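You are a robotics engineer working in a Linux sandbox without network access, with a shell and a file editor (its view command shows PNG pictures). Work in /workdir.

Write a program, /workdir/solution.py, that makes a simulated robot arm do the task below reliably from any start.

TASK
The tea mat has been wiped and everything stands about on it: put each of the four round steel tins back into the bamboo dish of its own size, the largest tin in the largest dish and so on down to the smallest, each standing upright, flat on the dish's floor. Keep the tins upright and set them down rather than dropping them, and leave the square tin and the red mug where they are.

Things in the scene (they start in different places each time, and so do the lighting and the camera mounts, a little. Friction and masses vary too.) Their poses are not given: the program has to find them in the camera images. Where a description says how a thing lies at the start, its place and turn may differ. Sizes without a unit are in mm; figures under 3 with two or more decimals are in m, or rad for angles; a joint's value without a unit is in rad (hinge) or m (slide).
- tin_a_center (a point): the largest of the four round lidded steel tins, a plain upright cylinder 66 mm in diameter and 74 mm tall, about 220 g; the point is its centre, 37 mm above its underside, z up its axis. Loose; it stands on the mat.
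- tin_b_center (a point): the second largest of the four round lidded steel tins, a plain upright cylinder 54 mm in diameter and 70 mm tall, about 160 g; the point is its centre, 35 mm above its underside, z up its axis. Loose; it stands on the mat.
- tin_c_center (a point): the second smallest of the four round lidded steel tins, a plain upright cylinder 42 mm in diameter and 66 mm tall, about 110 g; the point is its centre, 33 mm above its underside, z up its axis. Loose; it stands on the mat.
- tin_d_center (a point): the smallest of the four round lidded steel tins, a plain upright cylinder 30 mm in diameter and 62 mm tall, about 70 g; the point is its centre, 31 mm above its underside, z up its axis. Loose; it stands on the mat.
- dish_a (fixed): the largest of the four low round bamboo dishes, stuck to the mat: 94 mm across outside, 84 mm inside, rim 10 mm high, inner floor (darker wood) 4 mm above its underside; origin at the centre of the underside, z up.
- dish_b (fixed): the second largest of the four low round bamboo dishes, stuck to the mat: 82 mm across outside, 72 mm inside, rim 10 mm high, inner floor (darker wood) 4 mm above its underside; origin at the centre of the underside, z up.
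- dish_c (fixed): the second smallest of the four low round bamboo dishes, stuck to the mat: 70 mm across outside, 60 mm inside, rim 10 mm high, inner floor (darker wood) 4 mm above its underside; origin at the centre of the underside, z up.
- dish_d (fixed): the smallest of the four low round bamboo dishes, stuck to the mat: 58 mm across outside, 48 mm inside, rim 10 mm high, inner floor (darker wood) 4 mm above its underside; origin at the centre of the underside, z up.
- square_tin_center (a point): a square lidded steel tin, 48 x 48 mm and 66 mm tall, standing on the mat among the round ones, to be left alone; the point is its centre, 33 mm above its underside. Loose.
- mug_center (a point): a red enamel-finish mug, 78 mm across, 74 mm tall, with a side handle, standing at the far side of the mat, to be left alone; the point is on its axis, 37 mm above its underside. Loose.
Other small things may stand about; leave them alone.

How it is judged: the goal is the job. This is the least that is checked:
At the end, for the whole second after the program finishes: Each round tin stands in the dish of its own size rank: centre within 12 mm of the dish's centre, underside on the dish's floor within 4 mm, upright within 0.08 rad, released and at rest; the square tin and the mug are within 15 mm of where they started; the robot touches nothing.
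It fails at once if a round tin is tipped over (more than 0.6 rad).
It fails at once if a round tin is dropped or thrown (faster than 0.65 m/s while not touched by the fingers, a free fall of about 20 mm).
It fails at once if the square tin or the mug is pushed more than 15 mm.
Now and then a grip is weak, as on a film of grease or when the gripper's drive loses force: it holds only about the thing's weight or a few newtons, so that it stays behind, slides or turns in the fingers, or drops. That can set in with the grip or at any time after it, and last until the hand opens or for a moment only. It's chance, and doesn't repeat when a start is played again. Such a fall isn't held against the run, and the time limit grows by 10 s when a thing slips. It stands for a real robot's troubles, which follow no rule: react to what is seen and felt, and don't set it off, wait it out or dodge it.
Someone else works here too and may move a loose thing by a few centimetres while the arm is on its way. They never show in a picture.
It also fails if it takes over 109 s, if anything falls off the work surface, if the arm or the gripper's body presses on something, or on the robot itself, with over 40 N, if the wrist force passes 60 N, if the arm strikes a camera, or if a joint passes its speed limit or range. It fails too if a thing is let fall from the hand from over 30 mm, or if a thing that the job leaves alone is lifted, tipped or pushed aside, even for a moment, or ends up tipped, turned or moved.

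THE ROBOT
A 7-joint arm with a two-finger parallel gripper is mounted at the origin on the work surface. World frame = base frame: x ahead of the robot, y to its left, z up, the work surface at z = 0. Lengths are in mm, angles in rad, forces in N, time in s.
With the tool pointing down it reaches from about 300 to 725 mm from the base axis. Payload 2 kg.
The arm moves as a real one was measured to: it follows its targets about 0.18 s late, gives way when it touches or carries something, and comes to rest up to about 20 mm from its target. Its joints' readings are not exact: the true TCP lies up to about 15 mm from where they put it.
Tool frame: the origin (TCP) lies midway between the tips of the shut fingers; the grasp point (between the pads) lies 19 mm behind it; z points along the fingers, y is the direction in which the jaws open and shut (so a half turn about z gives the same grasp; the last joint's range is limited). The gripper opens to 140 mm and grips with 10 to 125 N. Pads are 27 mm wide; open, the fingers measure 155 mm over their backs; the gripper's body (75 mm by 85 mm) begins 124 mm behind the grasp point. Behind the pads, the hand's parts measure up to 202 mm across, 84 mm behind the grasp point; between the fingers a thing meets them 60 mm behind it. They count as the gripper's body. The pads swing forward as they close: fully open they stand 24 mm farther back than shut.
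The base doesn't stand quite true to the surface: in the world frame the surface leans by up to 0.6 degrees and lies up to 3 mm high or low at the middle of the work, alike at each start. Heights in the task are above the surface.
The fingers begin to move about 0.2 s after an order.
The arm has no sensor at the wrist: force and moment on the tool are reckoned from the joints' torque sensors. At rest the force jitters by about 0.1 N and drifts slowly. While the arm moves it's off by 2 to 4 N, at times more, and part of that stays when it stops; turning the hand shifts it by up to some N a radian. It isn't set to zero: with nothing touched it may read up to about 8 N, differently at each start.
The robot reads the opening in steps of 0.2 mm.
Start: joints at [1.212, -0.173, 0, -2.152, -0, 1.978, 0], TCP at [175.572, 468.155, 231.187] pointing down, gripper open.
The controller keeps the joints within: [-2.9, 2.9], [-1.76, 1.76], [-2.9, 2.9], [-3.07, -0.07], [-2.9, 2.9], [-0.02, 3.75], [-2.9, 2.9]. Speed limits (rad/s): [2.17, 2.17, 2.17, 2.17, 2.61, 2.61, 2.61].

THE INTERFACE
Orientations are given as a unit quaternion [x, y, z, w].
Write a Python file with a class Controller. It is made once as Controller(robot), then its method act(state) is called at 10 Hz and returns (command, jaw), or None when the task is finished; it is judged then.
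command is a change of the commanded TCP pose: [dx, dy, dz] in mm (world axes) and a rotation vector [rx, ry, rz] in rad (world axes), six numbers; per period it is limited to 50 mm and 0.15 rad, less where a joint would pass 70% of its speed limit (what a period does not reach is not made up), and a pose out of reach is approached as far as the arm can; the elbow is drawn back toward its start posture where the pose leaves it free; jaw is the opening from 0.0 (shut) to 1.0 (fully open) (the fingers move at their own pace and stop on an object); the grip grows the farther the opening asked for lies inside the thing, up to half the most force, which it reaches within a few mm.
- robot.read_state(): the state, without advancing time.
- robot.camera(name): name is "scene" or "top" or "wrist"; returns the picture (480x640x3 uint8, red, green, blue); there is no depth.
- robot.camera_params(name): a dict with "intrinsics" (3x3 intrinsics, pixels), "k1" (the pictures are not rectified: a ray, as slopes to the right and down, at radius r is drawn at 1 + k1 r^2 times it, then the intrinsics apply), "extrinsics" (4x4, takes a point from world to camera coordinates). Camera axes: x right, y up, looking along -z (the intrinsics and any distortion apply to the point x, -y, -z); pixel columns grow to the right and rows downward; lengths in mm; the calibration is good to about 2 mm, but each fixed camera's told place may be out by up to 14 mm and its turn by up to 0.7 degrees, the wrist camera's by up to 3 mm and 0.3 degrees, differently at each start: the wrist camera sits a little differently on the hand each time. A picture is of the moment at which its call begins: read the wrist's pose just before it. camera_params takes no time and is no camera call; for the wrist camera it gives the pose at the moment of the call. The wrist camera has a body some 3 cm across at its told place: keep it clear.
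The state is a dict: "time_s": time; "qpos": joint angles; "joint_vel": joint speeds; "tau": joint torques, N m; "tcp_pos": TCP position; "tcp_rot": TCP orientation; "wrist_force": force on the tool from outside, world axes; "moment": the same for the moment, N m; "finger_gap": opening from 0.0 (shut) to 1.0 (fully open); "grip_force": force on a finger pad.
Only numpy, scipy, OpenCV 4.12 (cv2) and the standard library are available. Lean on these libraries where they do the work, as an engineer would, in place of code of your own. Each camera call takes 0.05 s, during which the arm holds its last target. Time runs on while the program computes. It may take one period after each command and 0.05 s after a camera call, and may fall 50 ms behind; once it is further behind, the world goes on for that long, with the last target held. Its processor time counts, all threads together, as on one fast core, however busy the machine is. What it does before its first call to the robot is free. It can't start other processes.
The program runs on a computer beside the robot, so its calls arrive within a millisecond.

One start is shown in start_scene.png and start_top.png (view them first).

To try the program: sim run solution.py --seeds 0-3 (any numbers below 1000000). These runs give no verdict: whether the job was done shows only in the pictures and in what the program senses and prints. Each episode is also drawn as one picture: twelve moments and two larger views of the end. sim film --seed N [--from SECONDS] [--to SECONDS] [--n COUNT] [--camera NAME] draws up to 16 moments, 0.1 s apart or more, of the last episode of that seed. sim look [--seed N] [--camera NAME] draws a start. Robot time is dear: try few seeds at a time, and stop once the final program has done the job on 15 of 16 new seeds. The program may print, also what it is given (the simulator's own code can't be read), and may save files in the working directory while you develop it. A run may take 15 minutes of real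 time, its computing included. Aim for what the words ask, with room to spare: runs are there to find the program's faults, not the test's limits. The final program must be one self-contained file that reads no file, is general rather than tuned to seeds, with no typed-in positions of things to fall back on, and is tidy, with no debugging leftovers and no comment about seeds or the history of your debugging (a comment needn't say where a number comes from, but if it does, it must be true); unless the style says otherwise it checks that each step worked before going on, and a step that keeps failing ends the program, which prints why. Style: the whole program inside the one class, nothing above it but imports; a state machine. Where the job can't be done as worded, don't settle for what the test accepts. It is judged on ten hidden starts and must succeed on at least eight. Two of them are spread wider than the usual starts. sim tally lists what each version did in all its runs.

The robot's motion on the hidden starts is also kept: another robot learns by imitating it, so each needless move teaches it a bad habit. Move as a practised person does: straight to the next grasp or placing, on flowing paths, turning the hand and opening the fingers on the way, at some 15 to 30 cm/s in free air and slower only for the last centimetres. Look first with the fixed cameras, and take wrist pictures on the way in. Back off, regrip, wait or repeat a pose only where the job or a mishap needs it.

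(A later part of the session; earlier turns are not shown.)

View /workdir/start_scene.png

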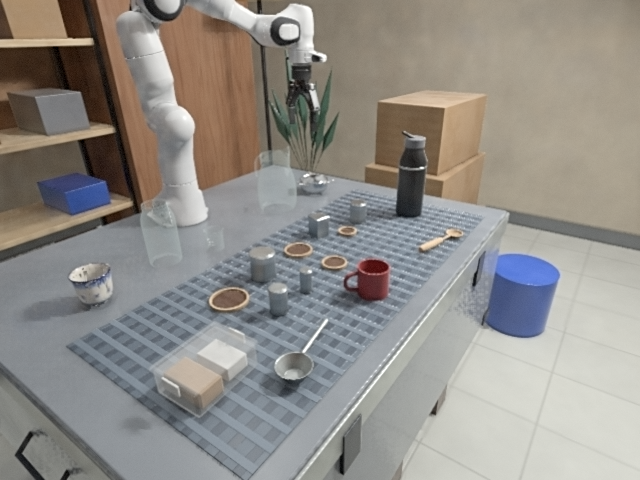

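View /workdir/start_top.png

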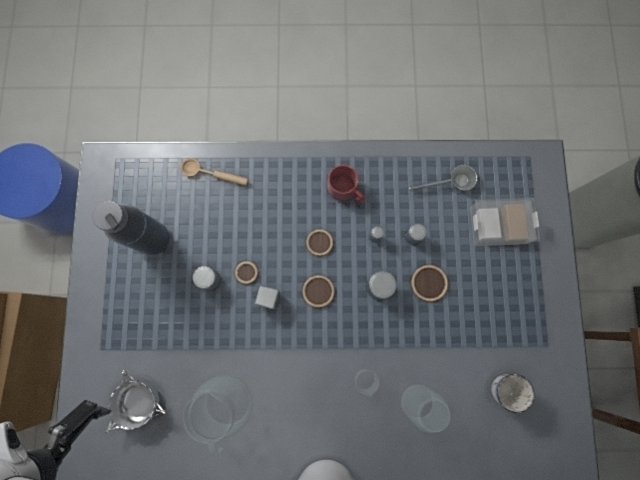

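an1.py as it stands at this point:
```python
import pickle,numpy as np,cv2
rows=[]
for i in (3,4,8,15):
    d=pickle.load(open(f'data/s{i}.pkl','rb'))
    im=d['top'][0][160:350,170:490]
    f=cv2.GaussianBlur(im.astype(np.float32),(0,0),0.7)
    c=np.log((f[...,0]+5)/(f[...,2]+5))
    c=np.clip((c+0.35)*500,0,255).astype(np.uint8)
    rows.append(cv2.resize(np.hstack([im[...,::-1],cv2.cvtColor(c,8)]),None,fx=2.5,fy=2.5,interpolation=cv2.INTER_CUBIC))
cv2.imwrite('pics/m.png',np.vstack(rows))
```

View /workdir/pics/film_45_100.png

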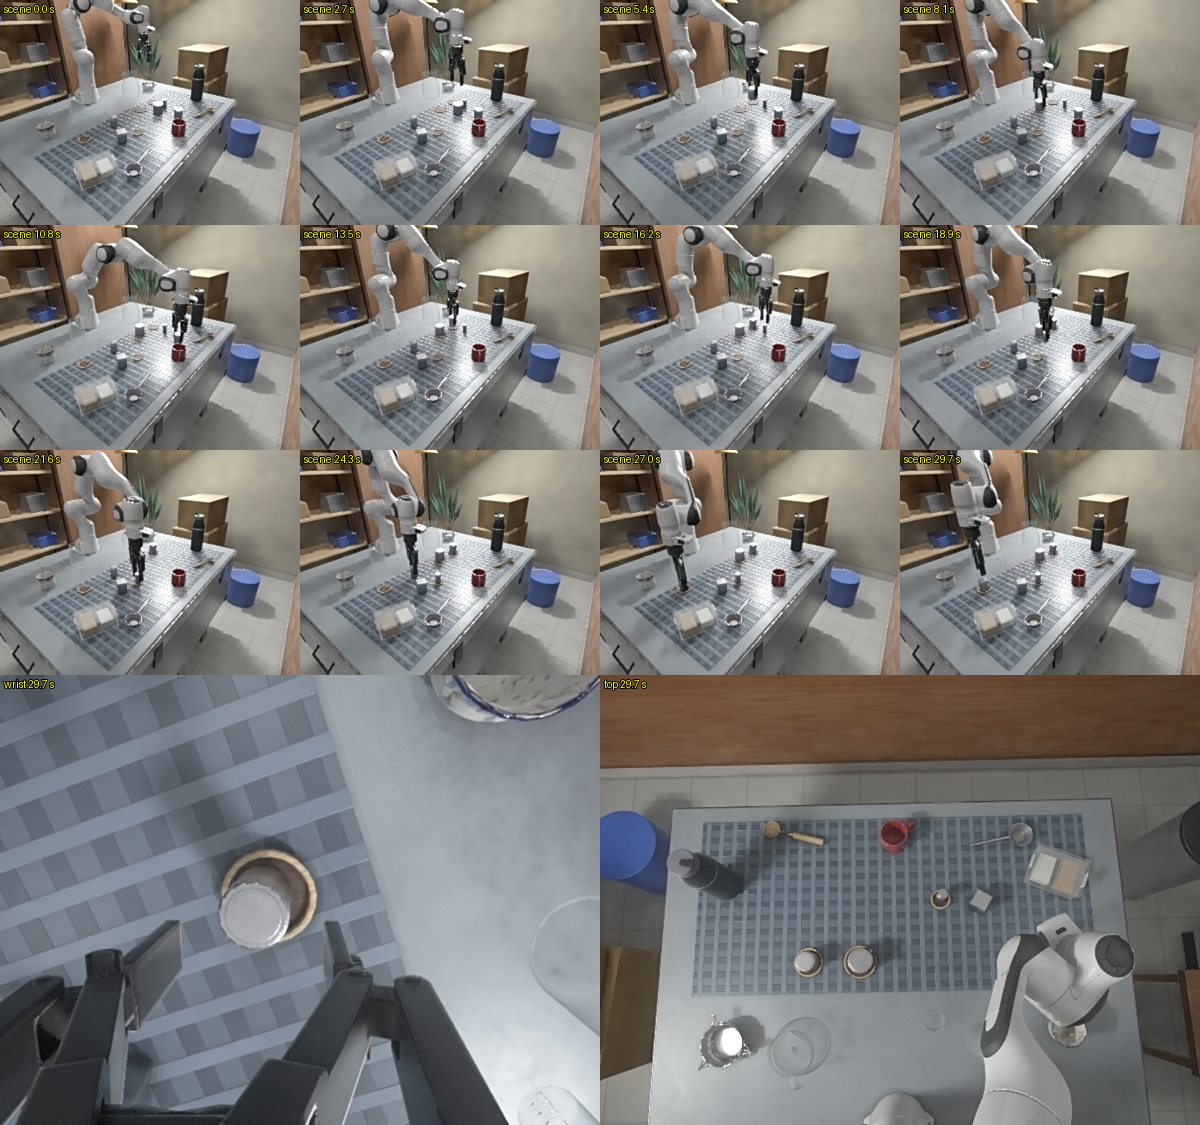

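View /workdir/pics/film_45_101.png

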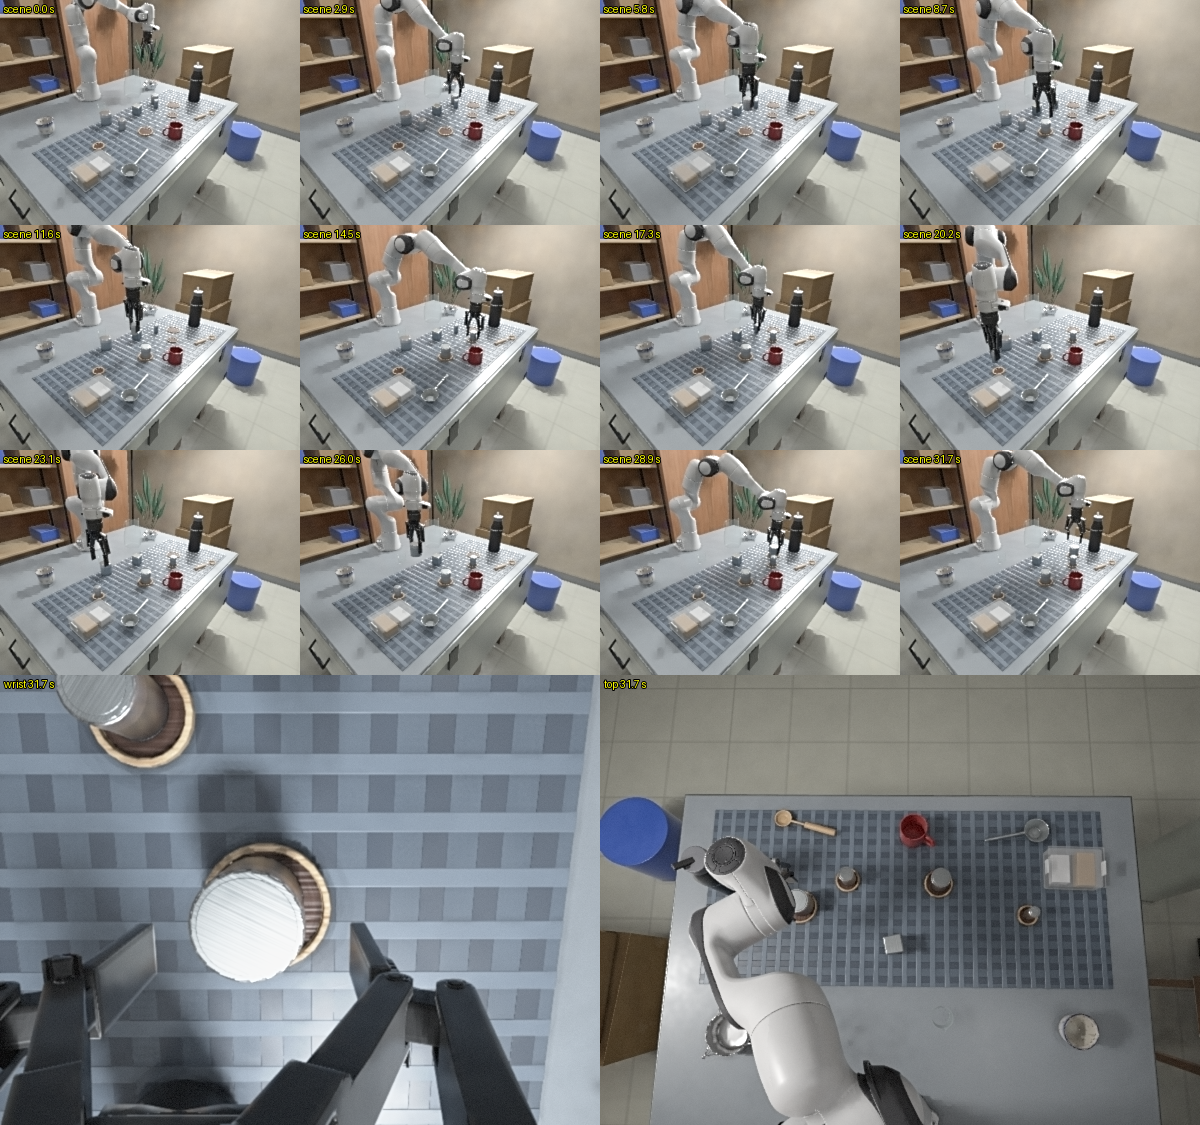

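```bash
cd /workdir && sim run solution.py --seeds 104-107; cat > ends.py <<'E'
import sys,glob,cv2,numpy as np
ims=[]
for s in sys.argv[1:]:
    f=sorted(glob.glob(f'pics/film_*_{s}.png'))[-1];im=cv2.imread(f)[675:].copy();cv2.putText(im,s,(500,40),0,1.2,(0,255,255),2);ims.append(im)
if len(ims)%2: ims.append(ims[0]*0)
cv2.imwrite('pics/m.png',np.vstack([np.hstack(ims[i:i+2]) for i in range(0,len(ims),2)]))
E
python3 ends.py 102 103 104 105 106 107
```

View /workdir/pics/m.png

```text
seed 104: ran (30.42 s, 0.23 s of it while the program computed)
  peaks (forces smoothed over 0.04 s; joint_speed as a share of its limit): {'wrist_N': 11.1, 'joint_speed': 0.31}
  printed:
      7.3 s: tin a stands 2.8 mm from its dish's centre
     13.8 s: tin b stands 1.2 mm from its dish's centre
     20.0 s: tin d stands 1.7 mm from its dish's centre
     27.8 s: tin c stands 0.4 mm from its dish's centre
    all four tins stand in their dishes
seed 105: ran (29.08 s, 0.28 s of it while the program computed)
  peaks (forces smoothed over 0.04 s; joint_speed as a share of its limit): {'wrist_N': 10.43, 'joint_speed': 0.47}; upsets: ['tin_a was moved 29 mm at 2.1 s']
  printed:
      8.2 s: tin a stands 1.9 mm from its dish's centre
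     13.8 s: tin d stands 3.0 mm from its dish's centre
     20.4 s: tin c stands 4.9 mm from its dish's centre
     26.5 s: tin b stands 1.9 mm from its dish's centre
    all four tins stand in their dishes
seed 106: ran (29.42 s, 0.22 s of it while the program computed)
  peaks (forces smoothed over 0.04 s; joint_speed as a share of its limit): {'wrist_N': 9.73, 'joint_speed': 0.39}
  printed:
      7.4 s: tin c stands 1.4 mm from its dish's centre
     13.2 s: tin d stands 0.5 mm from its dish's centre
     19.5 s: tin b stands 1.1 mm from its dish's centre
     26.9 s: tin a stands 4.8 mm from its dish's centre
    all four tins stand in their dishes
seed 107: ran (28.02 s, 0.27 s of it while the program computed)
  peaks (forces smoothed over 0.04 s; joint_speed as a share of its limit): {'wrist_N': 10.34, 'joint_speed': 0.48}
  printed:
      6.6 s: tin c stands 1.6 mm from its dish's centre
     13.9 s: tin b stands 0.7 mm from its dish's centre
     20.2 s: tin a stands 3.3 mm from its dish's centre
     25.4 s: tin d stands 2.1 mm from its dish's centre
    all four tins stand in their dishes
seed 104 drawn, picture: /workdir/pics/film_49_104.png
seed 105 drawn, picture: /workdir/pics/film_49_105.png
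seed 106 drawn, picture: /workdir/pics/film_49_106.png
seed 107 drawn, picture: /workdir/pics/film_49_107.png
4 run
```

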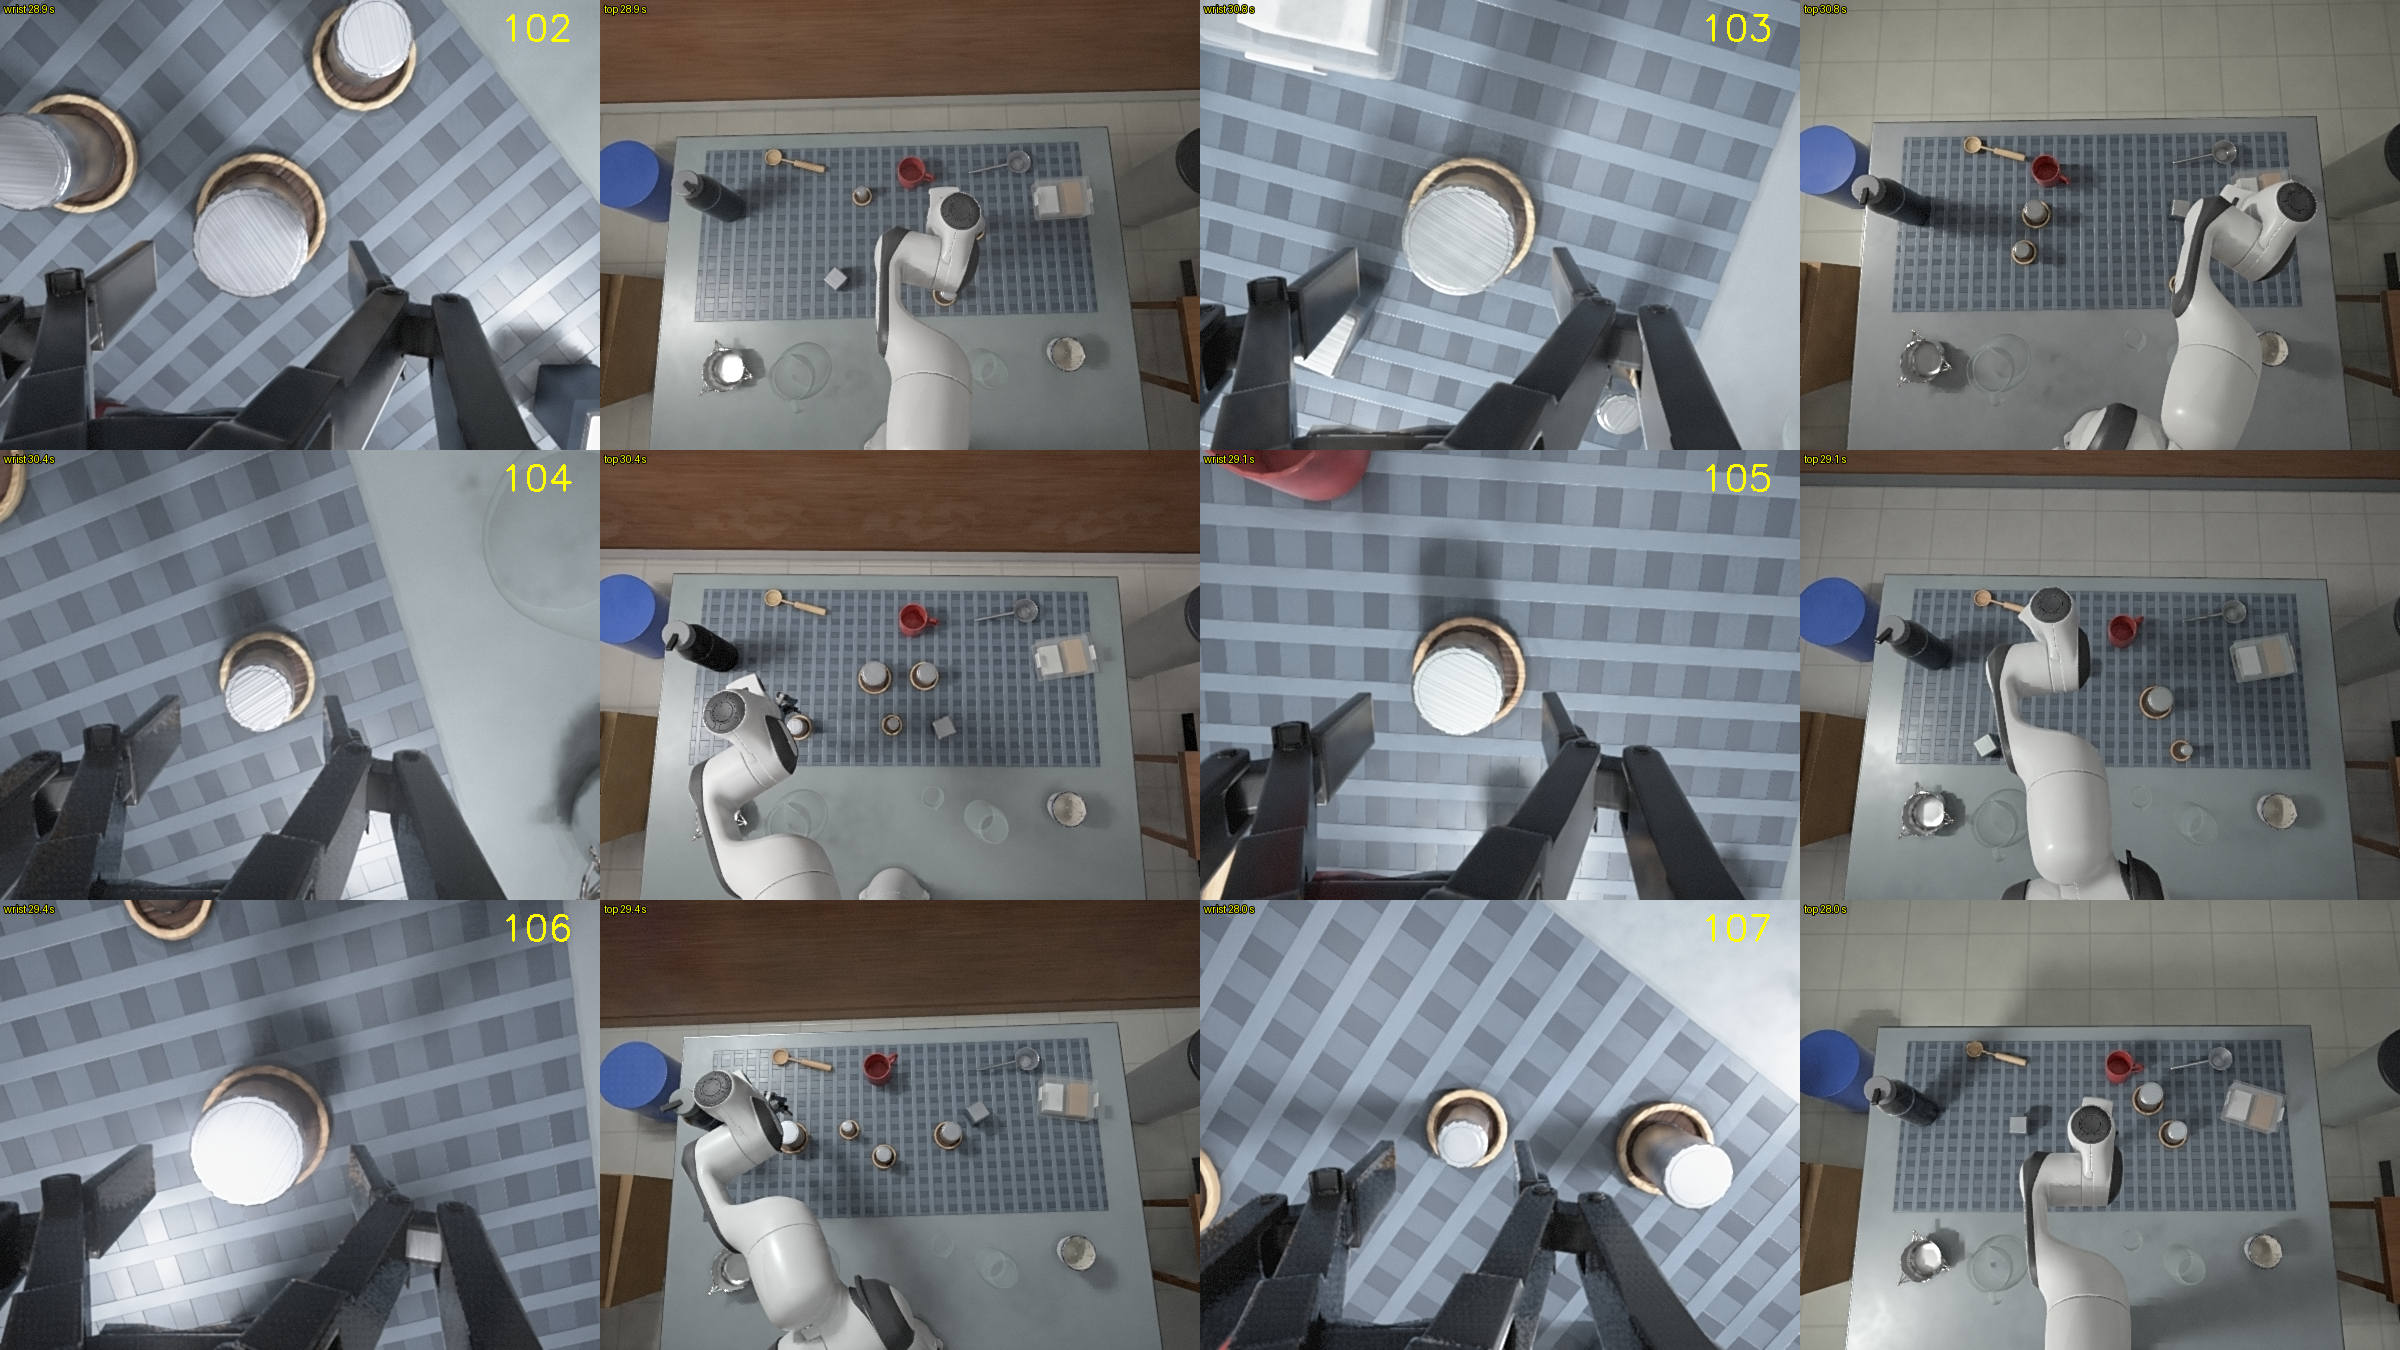

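```bash
cd /workdir && sim run solution.py --seeds 108-111; python3 ends.py 108 109 110 111
```

View /workdir/pics/m.png

```text
seed 108: ran (28.64 s, 0.24 s of it while the program computed)
  peaks (forces smoothed over 0.04 s; joint_speed as a share of its limit): {'wrist_N': 9.75, 'joint_speed': 0.37}; upsets: ['tin_a was moved 27 mm at 1.8 s']
  printed:
      6.9 s: tin a stands 2.5 mm from its dish's centre
     12.3 s: tin d stands 3.1 mm from its dish's centre
     20.0 s: tin c stands 3.7 mm from its dish's centre
     26.0 s: tin b stands 2.2 mm from its dish's centre
    all four tins stand in their dishes
seed 109: ran (31.87 s, 0.37 s of it while the program computed)
  peaks (forces smoothed over 0.04 s; joint_speed as a share of its limit): {'wrist_N': 9.39, 'joint_speed': 0.46}
  printed:
      4.4 s: tin c is slipping: putting it down to grip it again
      6.7 s: tin c is not in its dish yet
      9.8 s: tin c stands 1.3 mm from its dish's centre
     15.3 s: tin d stands 2.2 mm from its dish's centre
     22.5 s: tin a stands 4.9 mm from its dish's centre
     29.3 s: tin b stands 0.5 mm from its dish's centre
    all four tins stand in their dishes
seed 110: ran (30.61 s, 0.21 s of it while the program computed)
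  peaks (forces smoothed over 0.04 s; joint_speed as a share of its limit): {'wrist_N': 10.27, 'joint_speed': 0.51}
  printed:
      8.6 s: tin c stands 1.9 mm from its dish's centre
     15.0 s: tin a stands 0.5 mm from its dish's centre
     22.3 s: tin d stands 2.3 mm from its dish's centre
     28.1 s: tin b stands 1.5 mm from its dish's centre
    all four tins stand in their dishes
seed 111: ran (30.02 s, 0.23 s of it while the program computed)
  peaks (forces smoothed over 0.04 s; joint_speed as a share of its limit): {'wrist_N': 8.74, 'joint_speed': 0.31}
  printed:
      8.2 s: tin a stands 1.6 mm from its dish's centre
     14.5 s: tin c stands 2.9 mm from its dish's centre
     20.0 s: tin d stands 1.8 mm from its dish's centre
     27.4 s: tin b stands 1.7 mm from its dish's centre
    all four tins stand in their dishes
seed 108 drawn, picture: /workdir/pics/film_53_108.png
seed 109 drawn, picture: /workdir/pics/film_53_109.png
seed 110 drawn, picture: /workdir/pics/film_53_110.png
seed 111 drawn, picture: /workdir/pics/film_53_111.png
4 run
```

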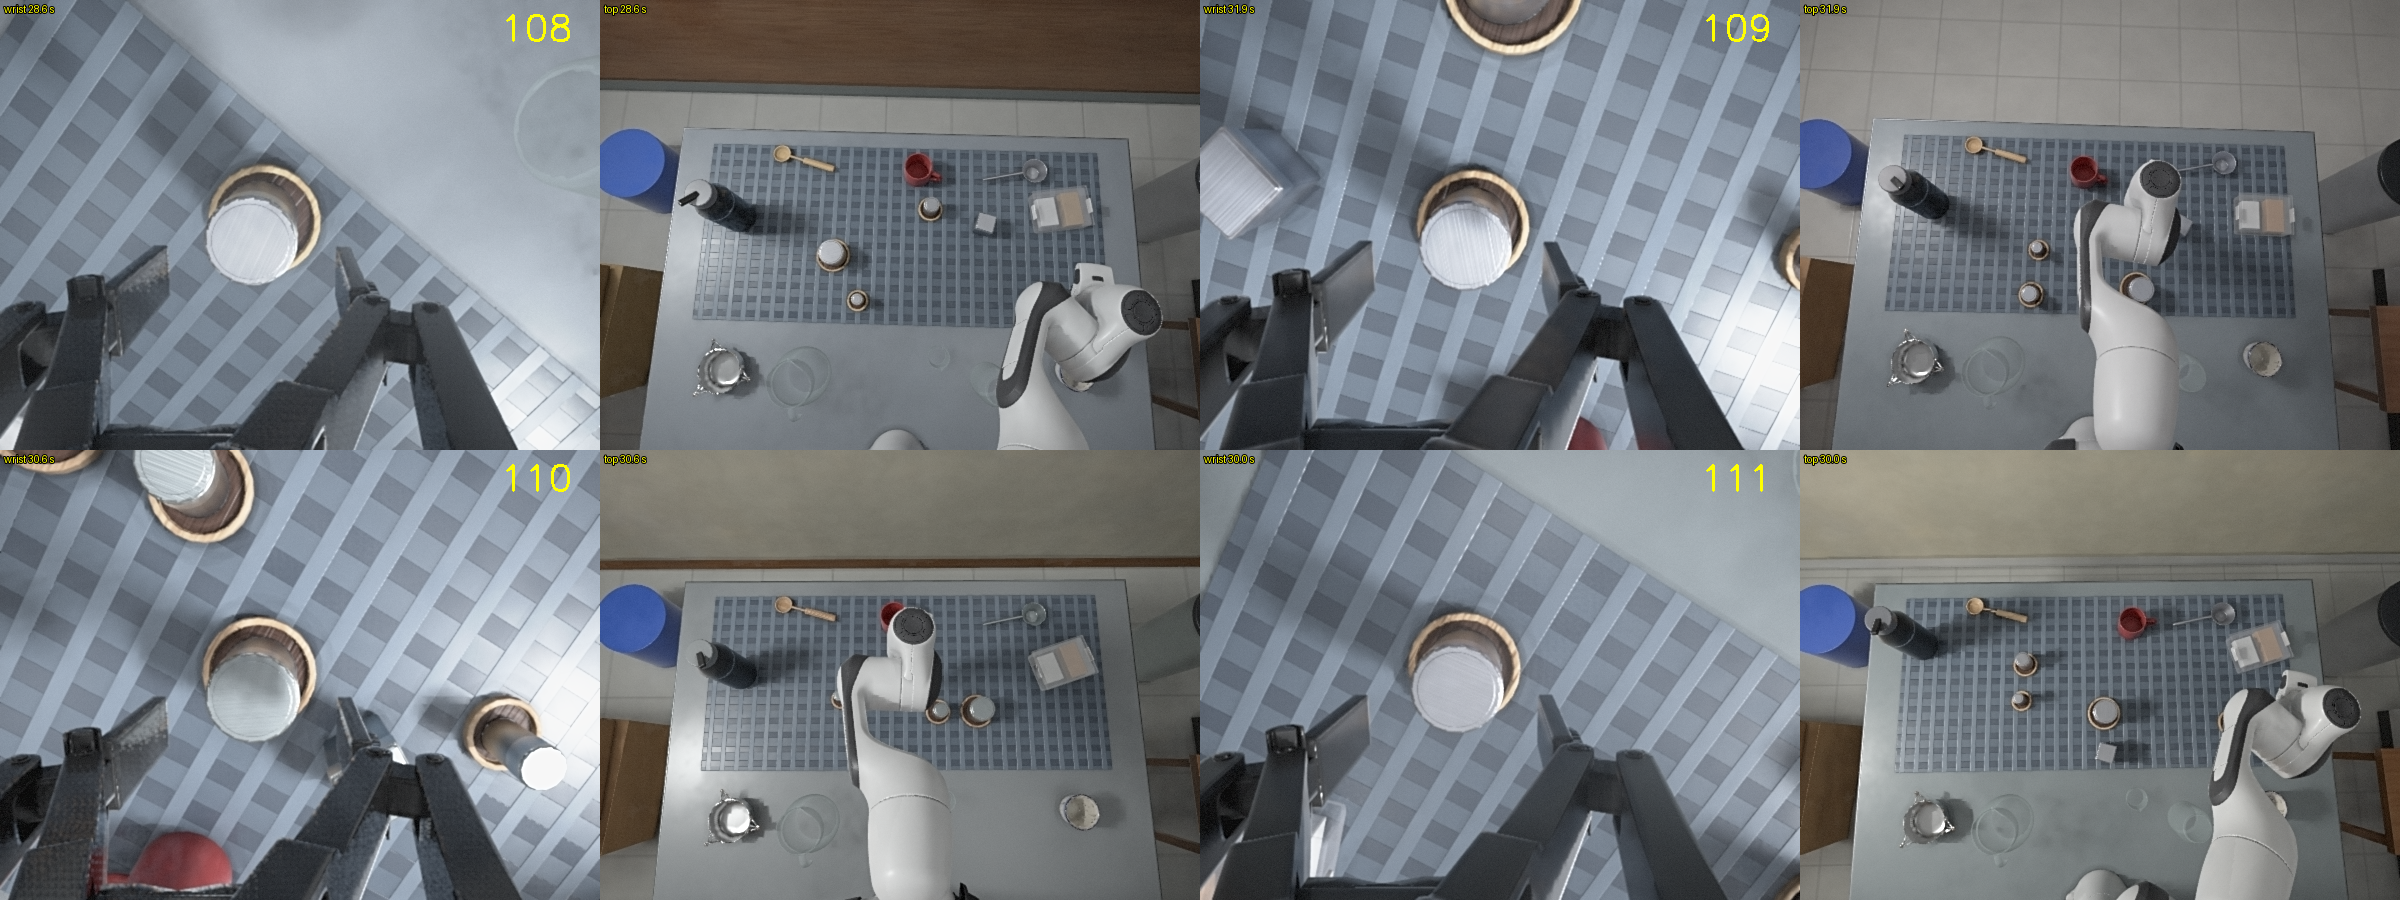

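```bash
cd /workdir && sim film --seed 109 --from 3.6 --to 8.1 --n 16 --camera wrist; sim run solution.py --seeds 112-115; python3 ends.py 112 113 114 115; sim tally | tail -2
```

View /workdir/pics/m.png

```text
picture: /workdir/pics/part_2_109.png
seed 112: ran (29.28 s, 0.23 s of it while the program computed)
  peaks (forces smoothed over 0.04 s; joint_speed as a share of its limit): {'wrist_N': 10.08, 'joint_speed': 0.26}
  printed:
      8.1 s: tin a stands 3.8 mm from its dish's centre
     13.9 s: tin c stands 3.0 mm from its dish's centre
     19.8 s: tin d stands 1.3 mm from its dish's centre
     26.7 s: tin b stands 1.8 mm from its dish's centre
    all four tins stand in their dishes
seed 113: ran (28.22 s, 0.22 s of it while the program computed)
  peaks (forces smoothed over 0.04 s; joint_speed as a share of its limit): {'wrist_N': 9.0, 'joint_speed': 0.51}
  printed:
      7.2 s: tin c stands 2.7 mm from its dish's centre
     13.4 s: tin a stands 1.4 mm from its dish's centre
     19.1 s: tin b stands 1.5 mm from its dish's centre
     25.7 s: tin d stands 2.2 mm from its dish's centre
    all four tins stand in their dishes
seed 114: ran (32.12 s, 0.27 s of it while the program computed)
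  peaks (forces smoothed over 0.04 s; joint_speed as a share of its limit): {'wrist_N': 11.64, 'joint_speed': 0.31}
  printed:
      8.0 s: tin b stands 0.2 mm from its dish's centre
     10.9 s: tin d is slipping: putting it down to grip it again
     13.1 s: tin d is not in its dish yet
     16.2 s: tin d stands 1.8 mm from its dish's centre
     22.6 s: tin a stands 1.8 mm from its dish's centre
     29.5 s: tin c stands 0.5 mm from its dish's centre
    all four tins stand in their dishes
seed 115: ran (34.68 s, 0.33 s of it while the program computed)
  peaks (forces smoothed over 0.04 s; joint_speed as a share of its limit): {'wrist_N': 10.99, 'joint_speed': 0.33}
  printed:
      7.8 s: tin a stands 2.9 mm from its dish's centre
     14.4 s: tin c stands 3.0 mm from its dish's centre
     17.2 s: tin b is slipping: putting it down to grip it again
     19.6 s: tin b is not in its dish yet
     23.7 s: tin b stands 1.5 mm from its dish's centre
     32.2 s: tin d stands 5.1 mm from its dish's centre
    all four tins stand in their dishes
seed 112 drawn, picture: /workdir/pics/film_57_112.png
seed 113 drawn, picture: /workdir/pics/film_57_113.png
seed 114 drawn, picture: /workdir/pics/film_57_114.png
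seed 115 drawn, picture: /workdir/pics/film_57_115.png
4 run
version 10, dev_inj.py: 3 runs, on seeds 7,15,17; peak wrist force 13 N, highest fall 1 mm, largest shift of a thing to be left alone 0 mm
version 11, solution.py as it stands: 16 runs, on seeds 100-115; peak wrist force 12 N, highest fall 0 mm, largest shift of a thing to be left alone 0 mm
```

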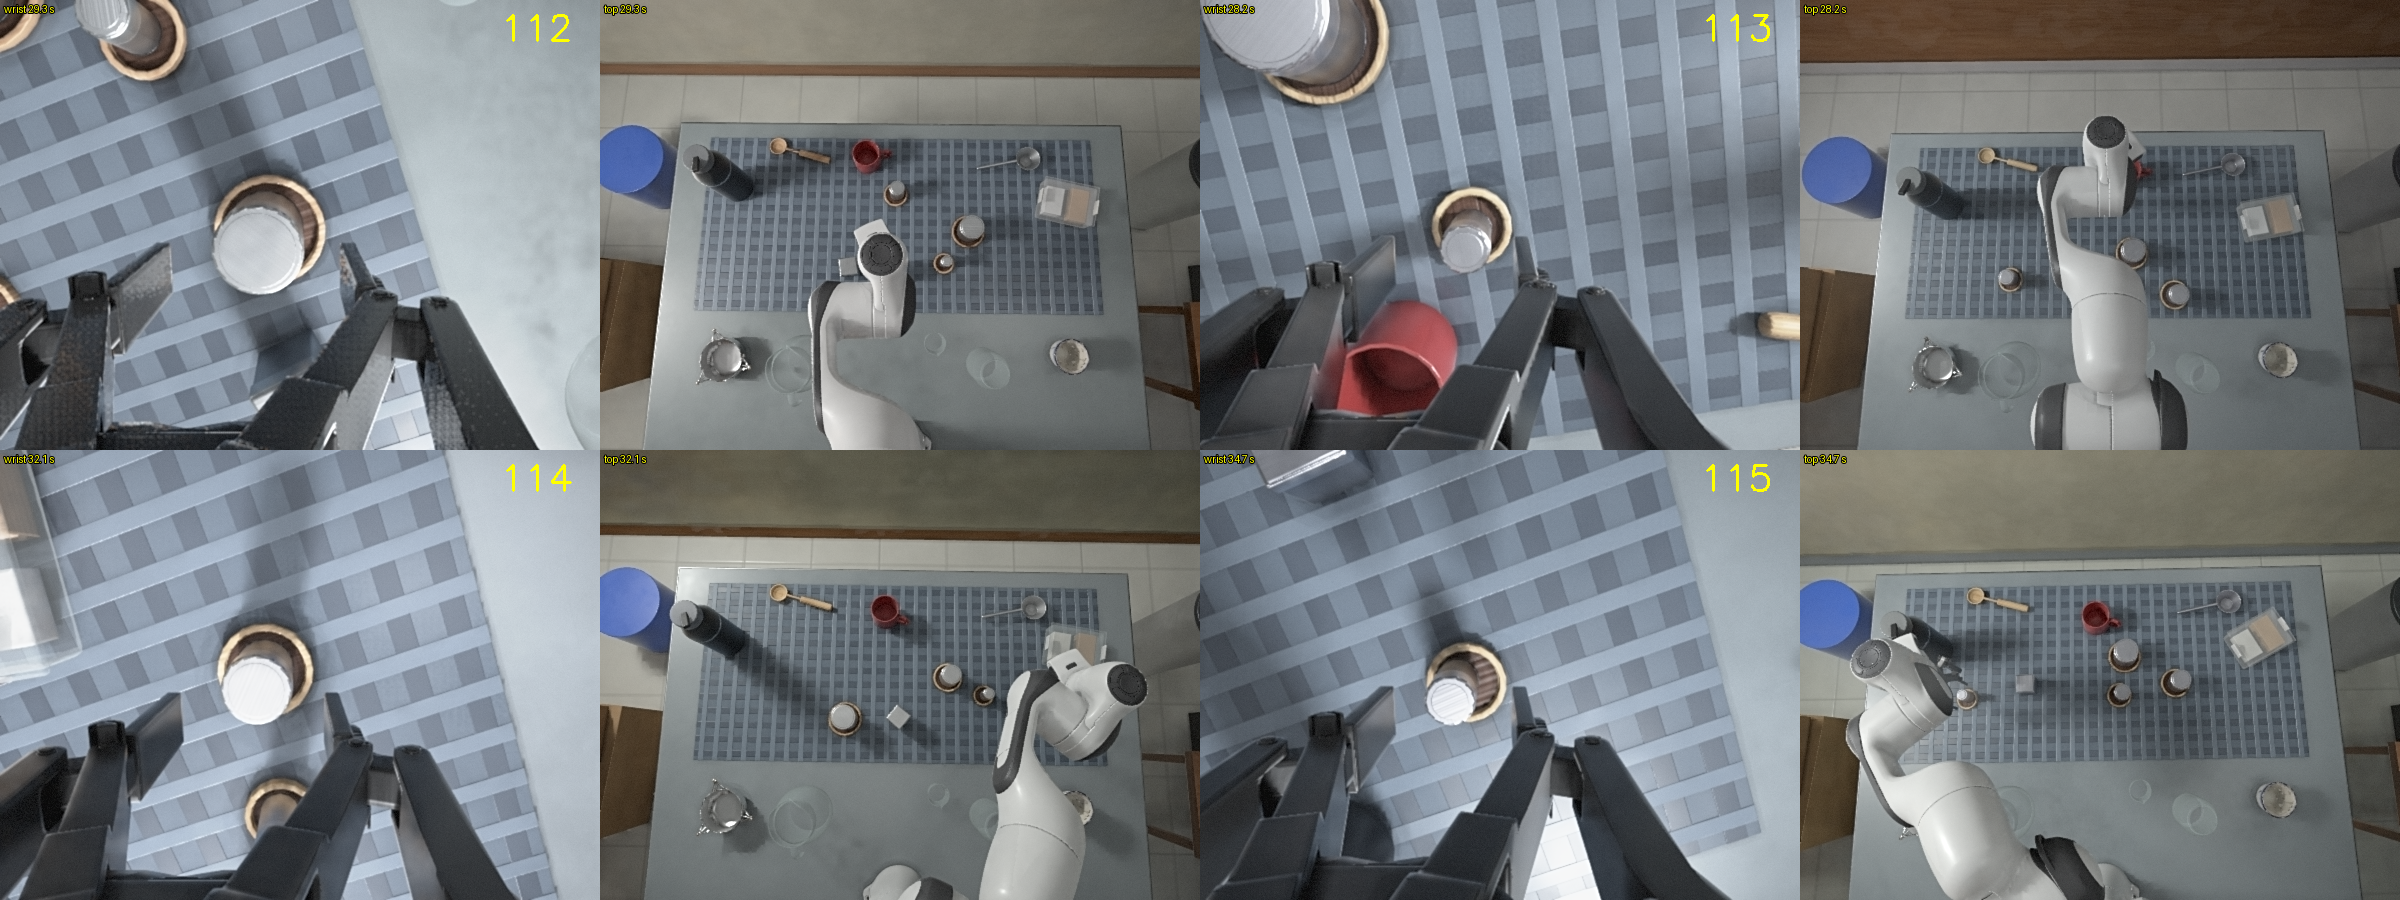

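View /workdir/pics/part_2_109.png

```bash
cd /workdir && cat > t_weak.py <<'E'
import pickle,glob,os,numpy as np
for d in sorted(glob.glob('data/run_*'),key=os.path.getmtime):
    try: L,V=pickle.load(open(d+'/log.pkl','rb'))
    except: continue
    for i,e in enumerate(L[1:],1):
        if e['state']=='carry' and e['st']['grip_force']<40 and L[i-1]['st']['grip_force']>=40:
            print(d,round(e['now'],1),[round(x['st']['grip_force'],1) for x in L[i-4:i+14]])
E
python3 t_weak.py
```

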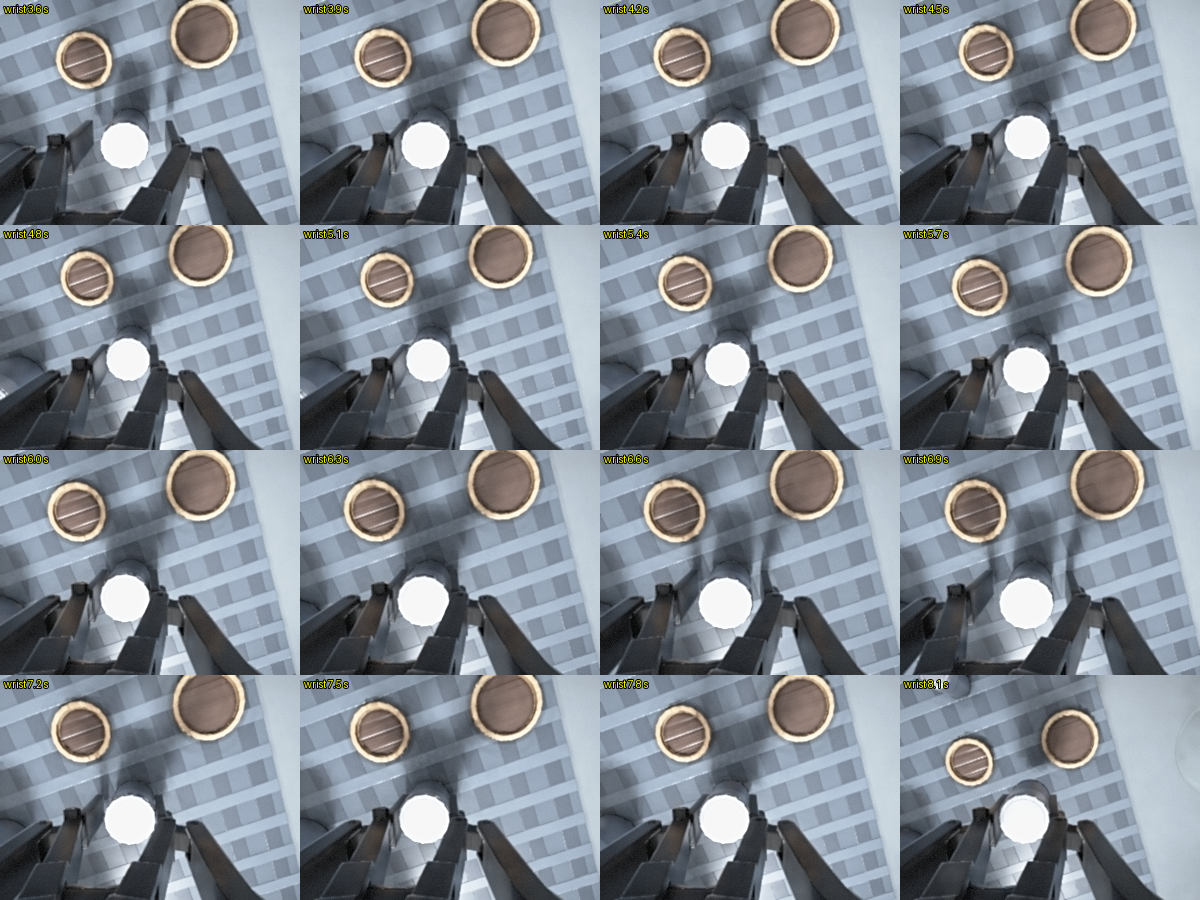

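```text
data/run_d17306 27.6 [61.7, 61.7, 61.7, 61.7, 11.3, 10.3, 10.2, 10.2, 10.2, 10.2, 10.2, 10.2, 10.2, 10.2, 10.2, 10.2, 10.2, 10.2]
data/run_62b7af 24.3 [0.0, 0.0, 65.6, 65.8, 8.6, 5.8, 69.1, 69.3, 69.4, 69.4, 69.4, 69.5, 69.5, 69.4, 69.4, 69.9, 69.7, 69.8]
data/run_c1acd0 3.8 [0.4, 61.0, 61.0, 61.7, 9.9, 65.3, 65.4, 0.0, 0.0, 0.0, 0.0, 0.0, 0.0, 0.0, 0.0, 0.0, 0.0, 0.0]
data/run_e99172 20.4 [62.6, 62.6, 62.6, 62.5, 32.1, 32.0, 32.0, 32.0, 32.0, 32.0, 32.0, 32.0, 32.0, 32.0, 32.1, 32.0, 60.5, 62.4]
data/run_f97249 11.0 [0.0, 0.0, 64.5, 66.2, 21.0, 18.9, 14.7, 12.6, 19.1, 18.9, 19.0, 19.1, 19.2, 19.3, 19.4, 19.9, 20.1, 0.0]
data/run_feebb0 10.1 [0.0, 0.0, 61.9, 62.2, 9.5, 7.9, 6.3, 5.2, 7.9, 7.9, 8.0, 8.0, 8.2, 8.4, 8.6, 9.0, 9.6, 7.9]
data/run_feebb0 13.0 [0.0, 0.0, 61.8, 62.6, 35.3, 32.1, 32.0, 32.0, 32.0, 32.0, 32.0, 32.0, 32.0, 32.0, 32.0, 32.0, 32.0, 32.0]
data/run_f3dfde 4.8 [64.0, 63.9, 63.9, 63.9, 18.0, 18.0, 18.0, 18.0, 18.0, 18.0, 18.0, 18.0, 18.0, 18.0, 18.0, 18.0, 18.0, 18.0]
data/run_f3dfde 11.3 [61.0, 61.0, 61.0, 61.1, 0.0, 0.0, 0.0, 0.0, 0.0, 0.0, 0.0, 0.0, 0.0, 0.0, 0.0, 0.0, 0.0, 0.0]
data/run_cb1865 5.1 [64.1, 64.1, 64.1, 64.0, 17.4, 17.4, 17.4, 17.4, 17.4, 17.4, 17.4, 17.4, 17.4, 17.4, 17.4, 17.4, 17.4, 17.4]
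data/run_cb1865 11.6 [62.1, 62.1, 62.1, 62.2, 0.0, 0.0, 0.0, 0.0, 0.0, 0.0, 0.0, 0.0, 0.0, 0.0, 0.0, 0.0, 0.0, 0.0]
data/run_5fef31 5.7 [63.0, 62.9, 62.9, 62.9, 21.6, 21.6, 21.6, 21.6, 21.6, 21.6, 21.6, 21.6, 21.6, 21.6, 21.6, 21.6, 21.6, 21.6]
data/run_5fef31 11.9 [61.8, 61.8, 61.8, 61.8, 0.0, 0.0, 0.0, 0.0, 0.0, 0.0, 0.0, 0.0, 0.0, 0.0, 0.0, 0.0, 0.0, 0.0]
data/run_d8aec2 5.3 [65.8, 65.8, 65.8, 65.8, 28.3, 27.6, 27.6, 27.6, 27.6, 27.6, 27.6, 27.6, 27.6, 27.6, 27.6, 27.6, 27.6, 27.6]
data/run_d8aec2 15.1 [0.0, 0.0, 61.3, 61.4, 6.9, 5.4, 4.3, 3.6, 5.3, 5.3, 5.4, 5.5, 5.6, 5.8, 6.0, 6.1, 0.0, 0.0]
data/run_bb0cad 3.9 [0.0, 63.9, 64.3, 64.6, 0.0, 0.1, 0.5, 0.0, 0.2, 0.2, 0.2, 0.0, 0.0, 0.0, 0.0, 0.0, 0.0, 0.0]
data/run_bb0cad 25.0 [62.5, 62.4, 62.4, 62.4, 22.2, 21.3, 21.4, 21.4, 21.4, 21.4, 21.4, 21.4, 21.4, 21.4, 21.4, 21.4, 21.4, 21.4]
data/run_bb0cad 36.4 [63.2, 63.2, 63.2, 63.1, 22.7, 22.0, 22.0, 22.1, 22.1, 22.1, 22.1, 22.1, 22.1, 22.1, 22.1, 22.1, 22.1, 22.1]
data/run_55aad0 4.8 [3.1, 62.9, 63.3, 63.4, 0.0, 0.2, 0.0, 0.2, 0.2, 0.0, 0.0, 0.0, 0.0, 0.0, 0.0, 0.0, 0.0, 0.0]
data/run_55aad0 15.5 [62.0, 61.9, 61.8, 61.8, 26.5, 25.7, 25.7, 25.7, 25.8, 25.8, 25.8, 25.8, 25.8, 25.8, 25.8, 25.8, 25.8, 25.8]
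data/run_55aad0 24.8 [65.3, 65.2, 65.1, 65.1, 18.3, 17.4, 17.4, 17.4, 17.4, 17.4, 17.4, 17.4, 17.4, 17.4, 17.4, 17.4, 17.4, 17.4]
data/run_55aad0 36.1 [62.0, 62.0, 61.9, 61.9, 23.4, 22.6, 22.6, 22.6, 22.6, 22.6, 22.6, 22.7, 22.7, 22.7, 22.7, 22.7, 22.7, 22.7]
```

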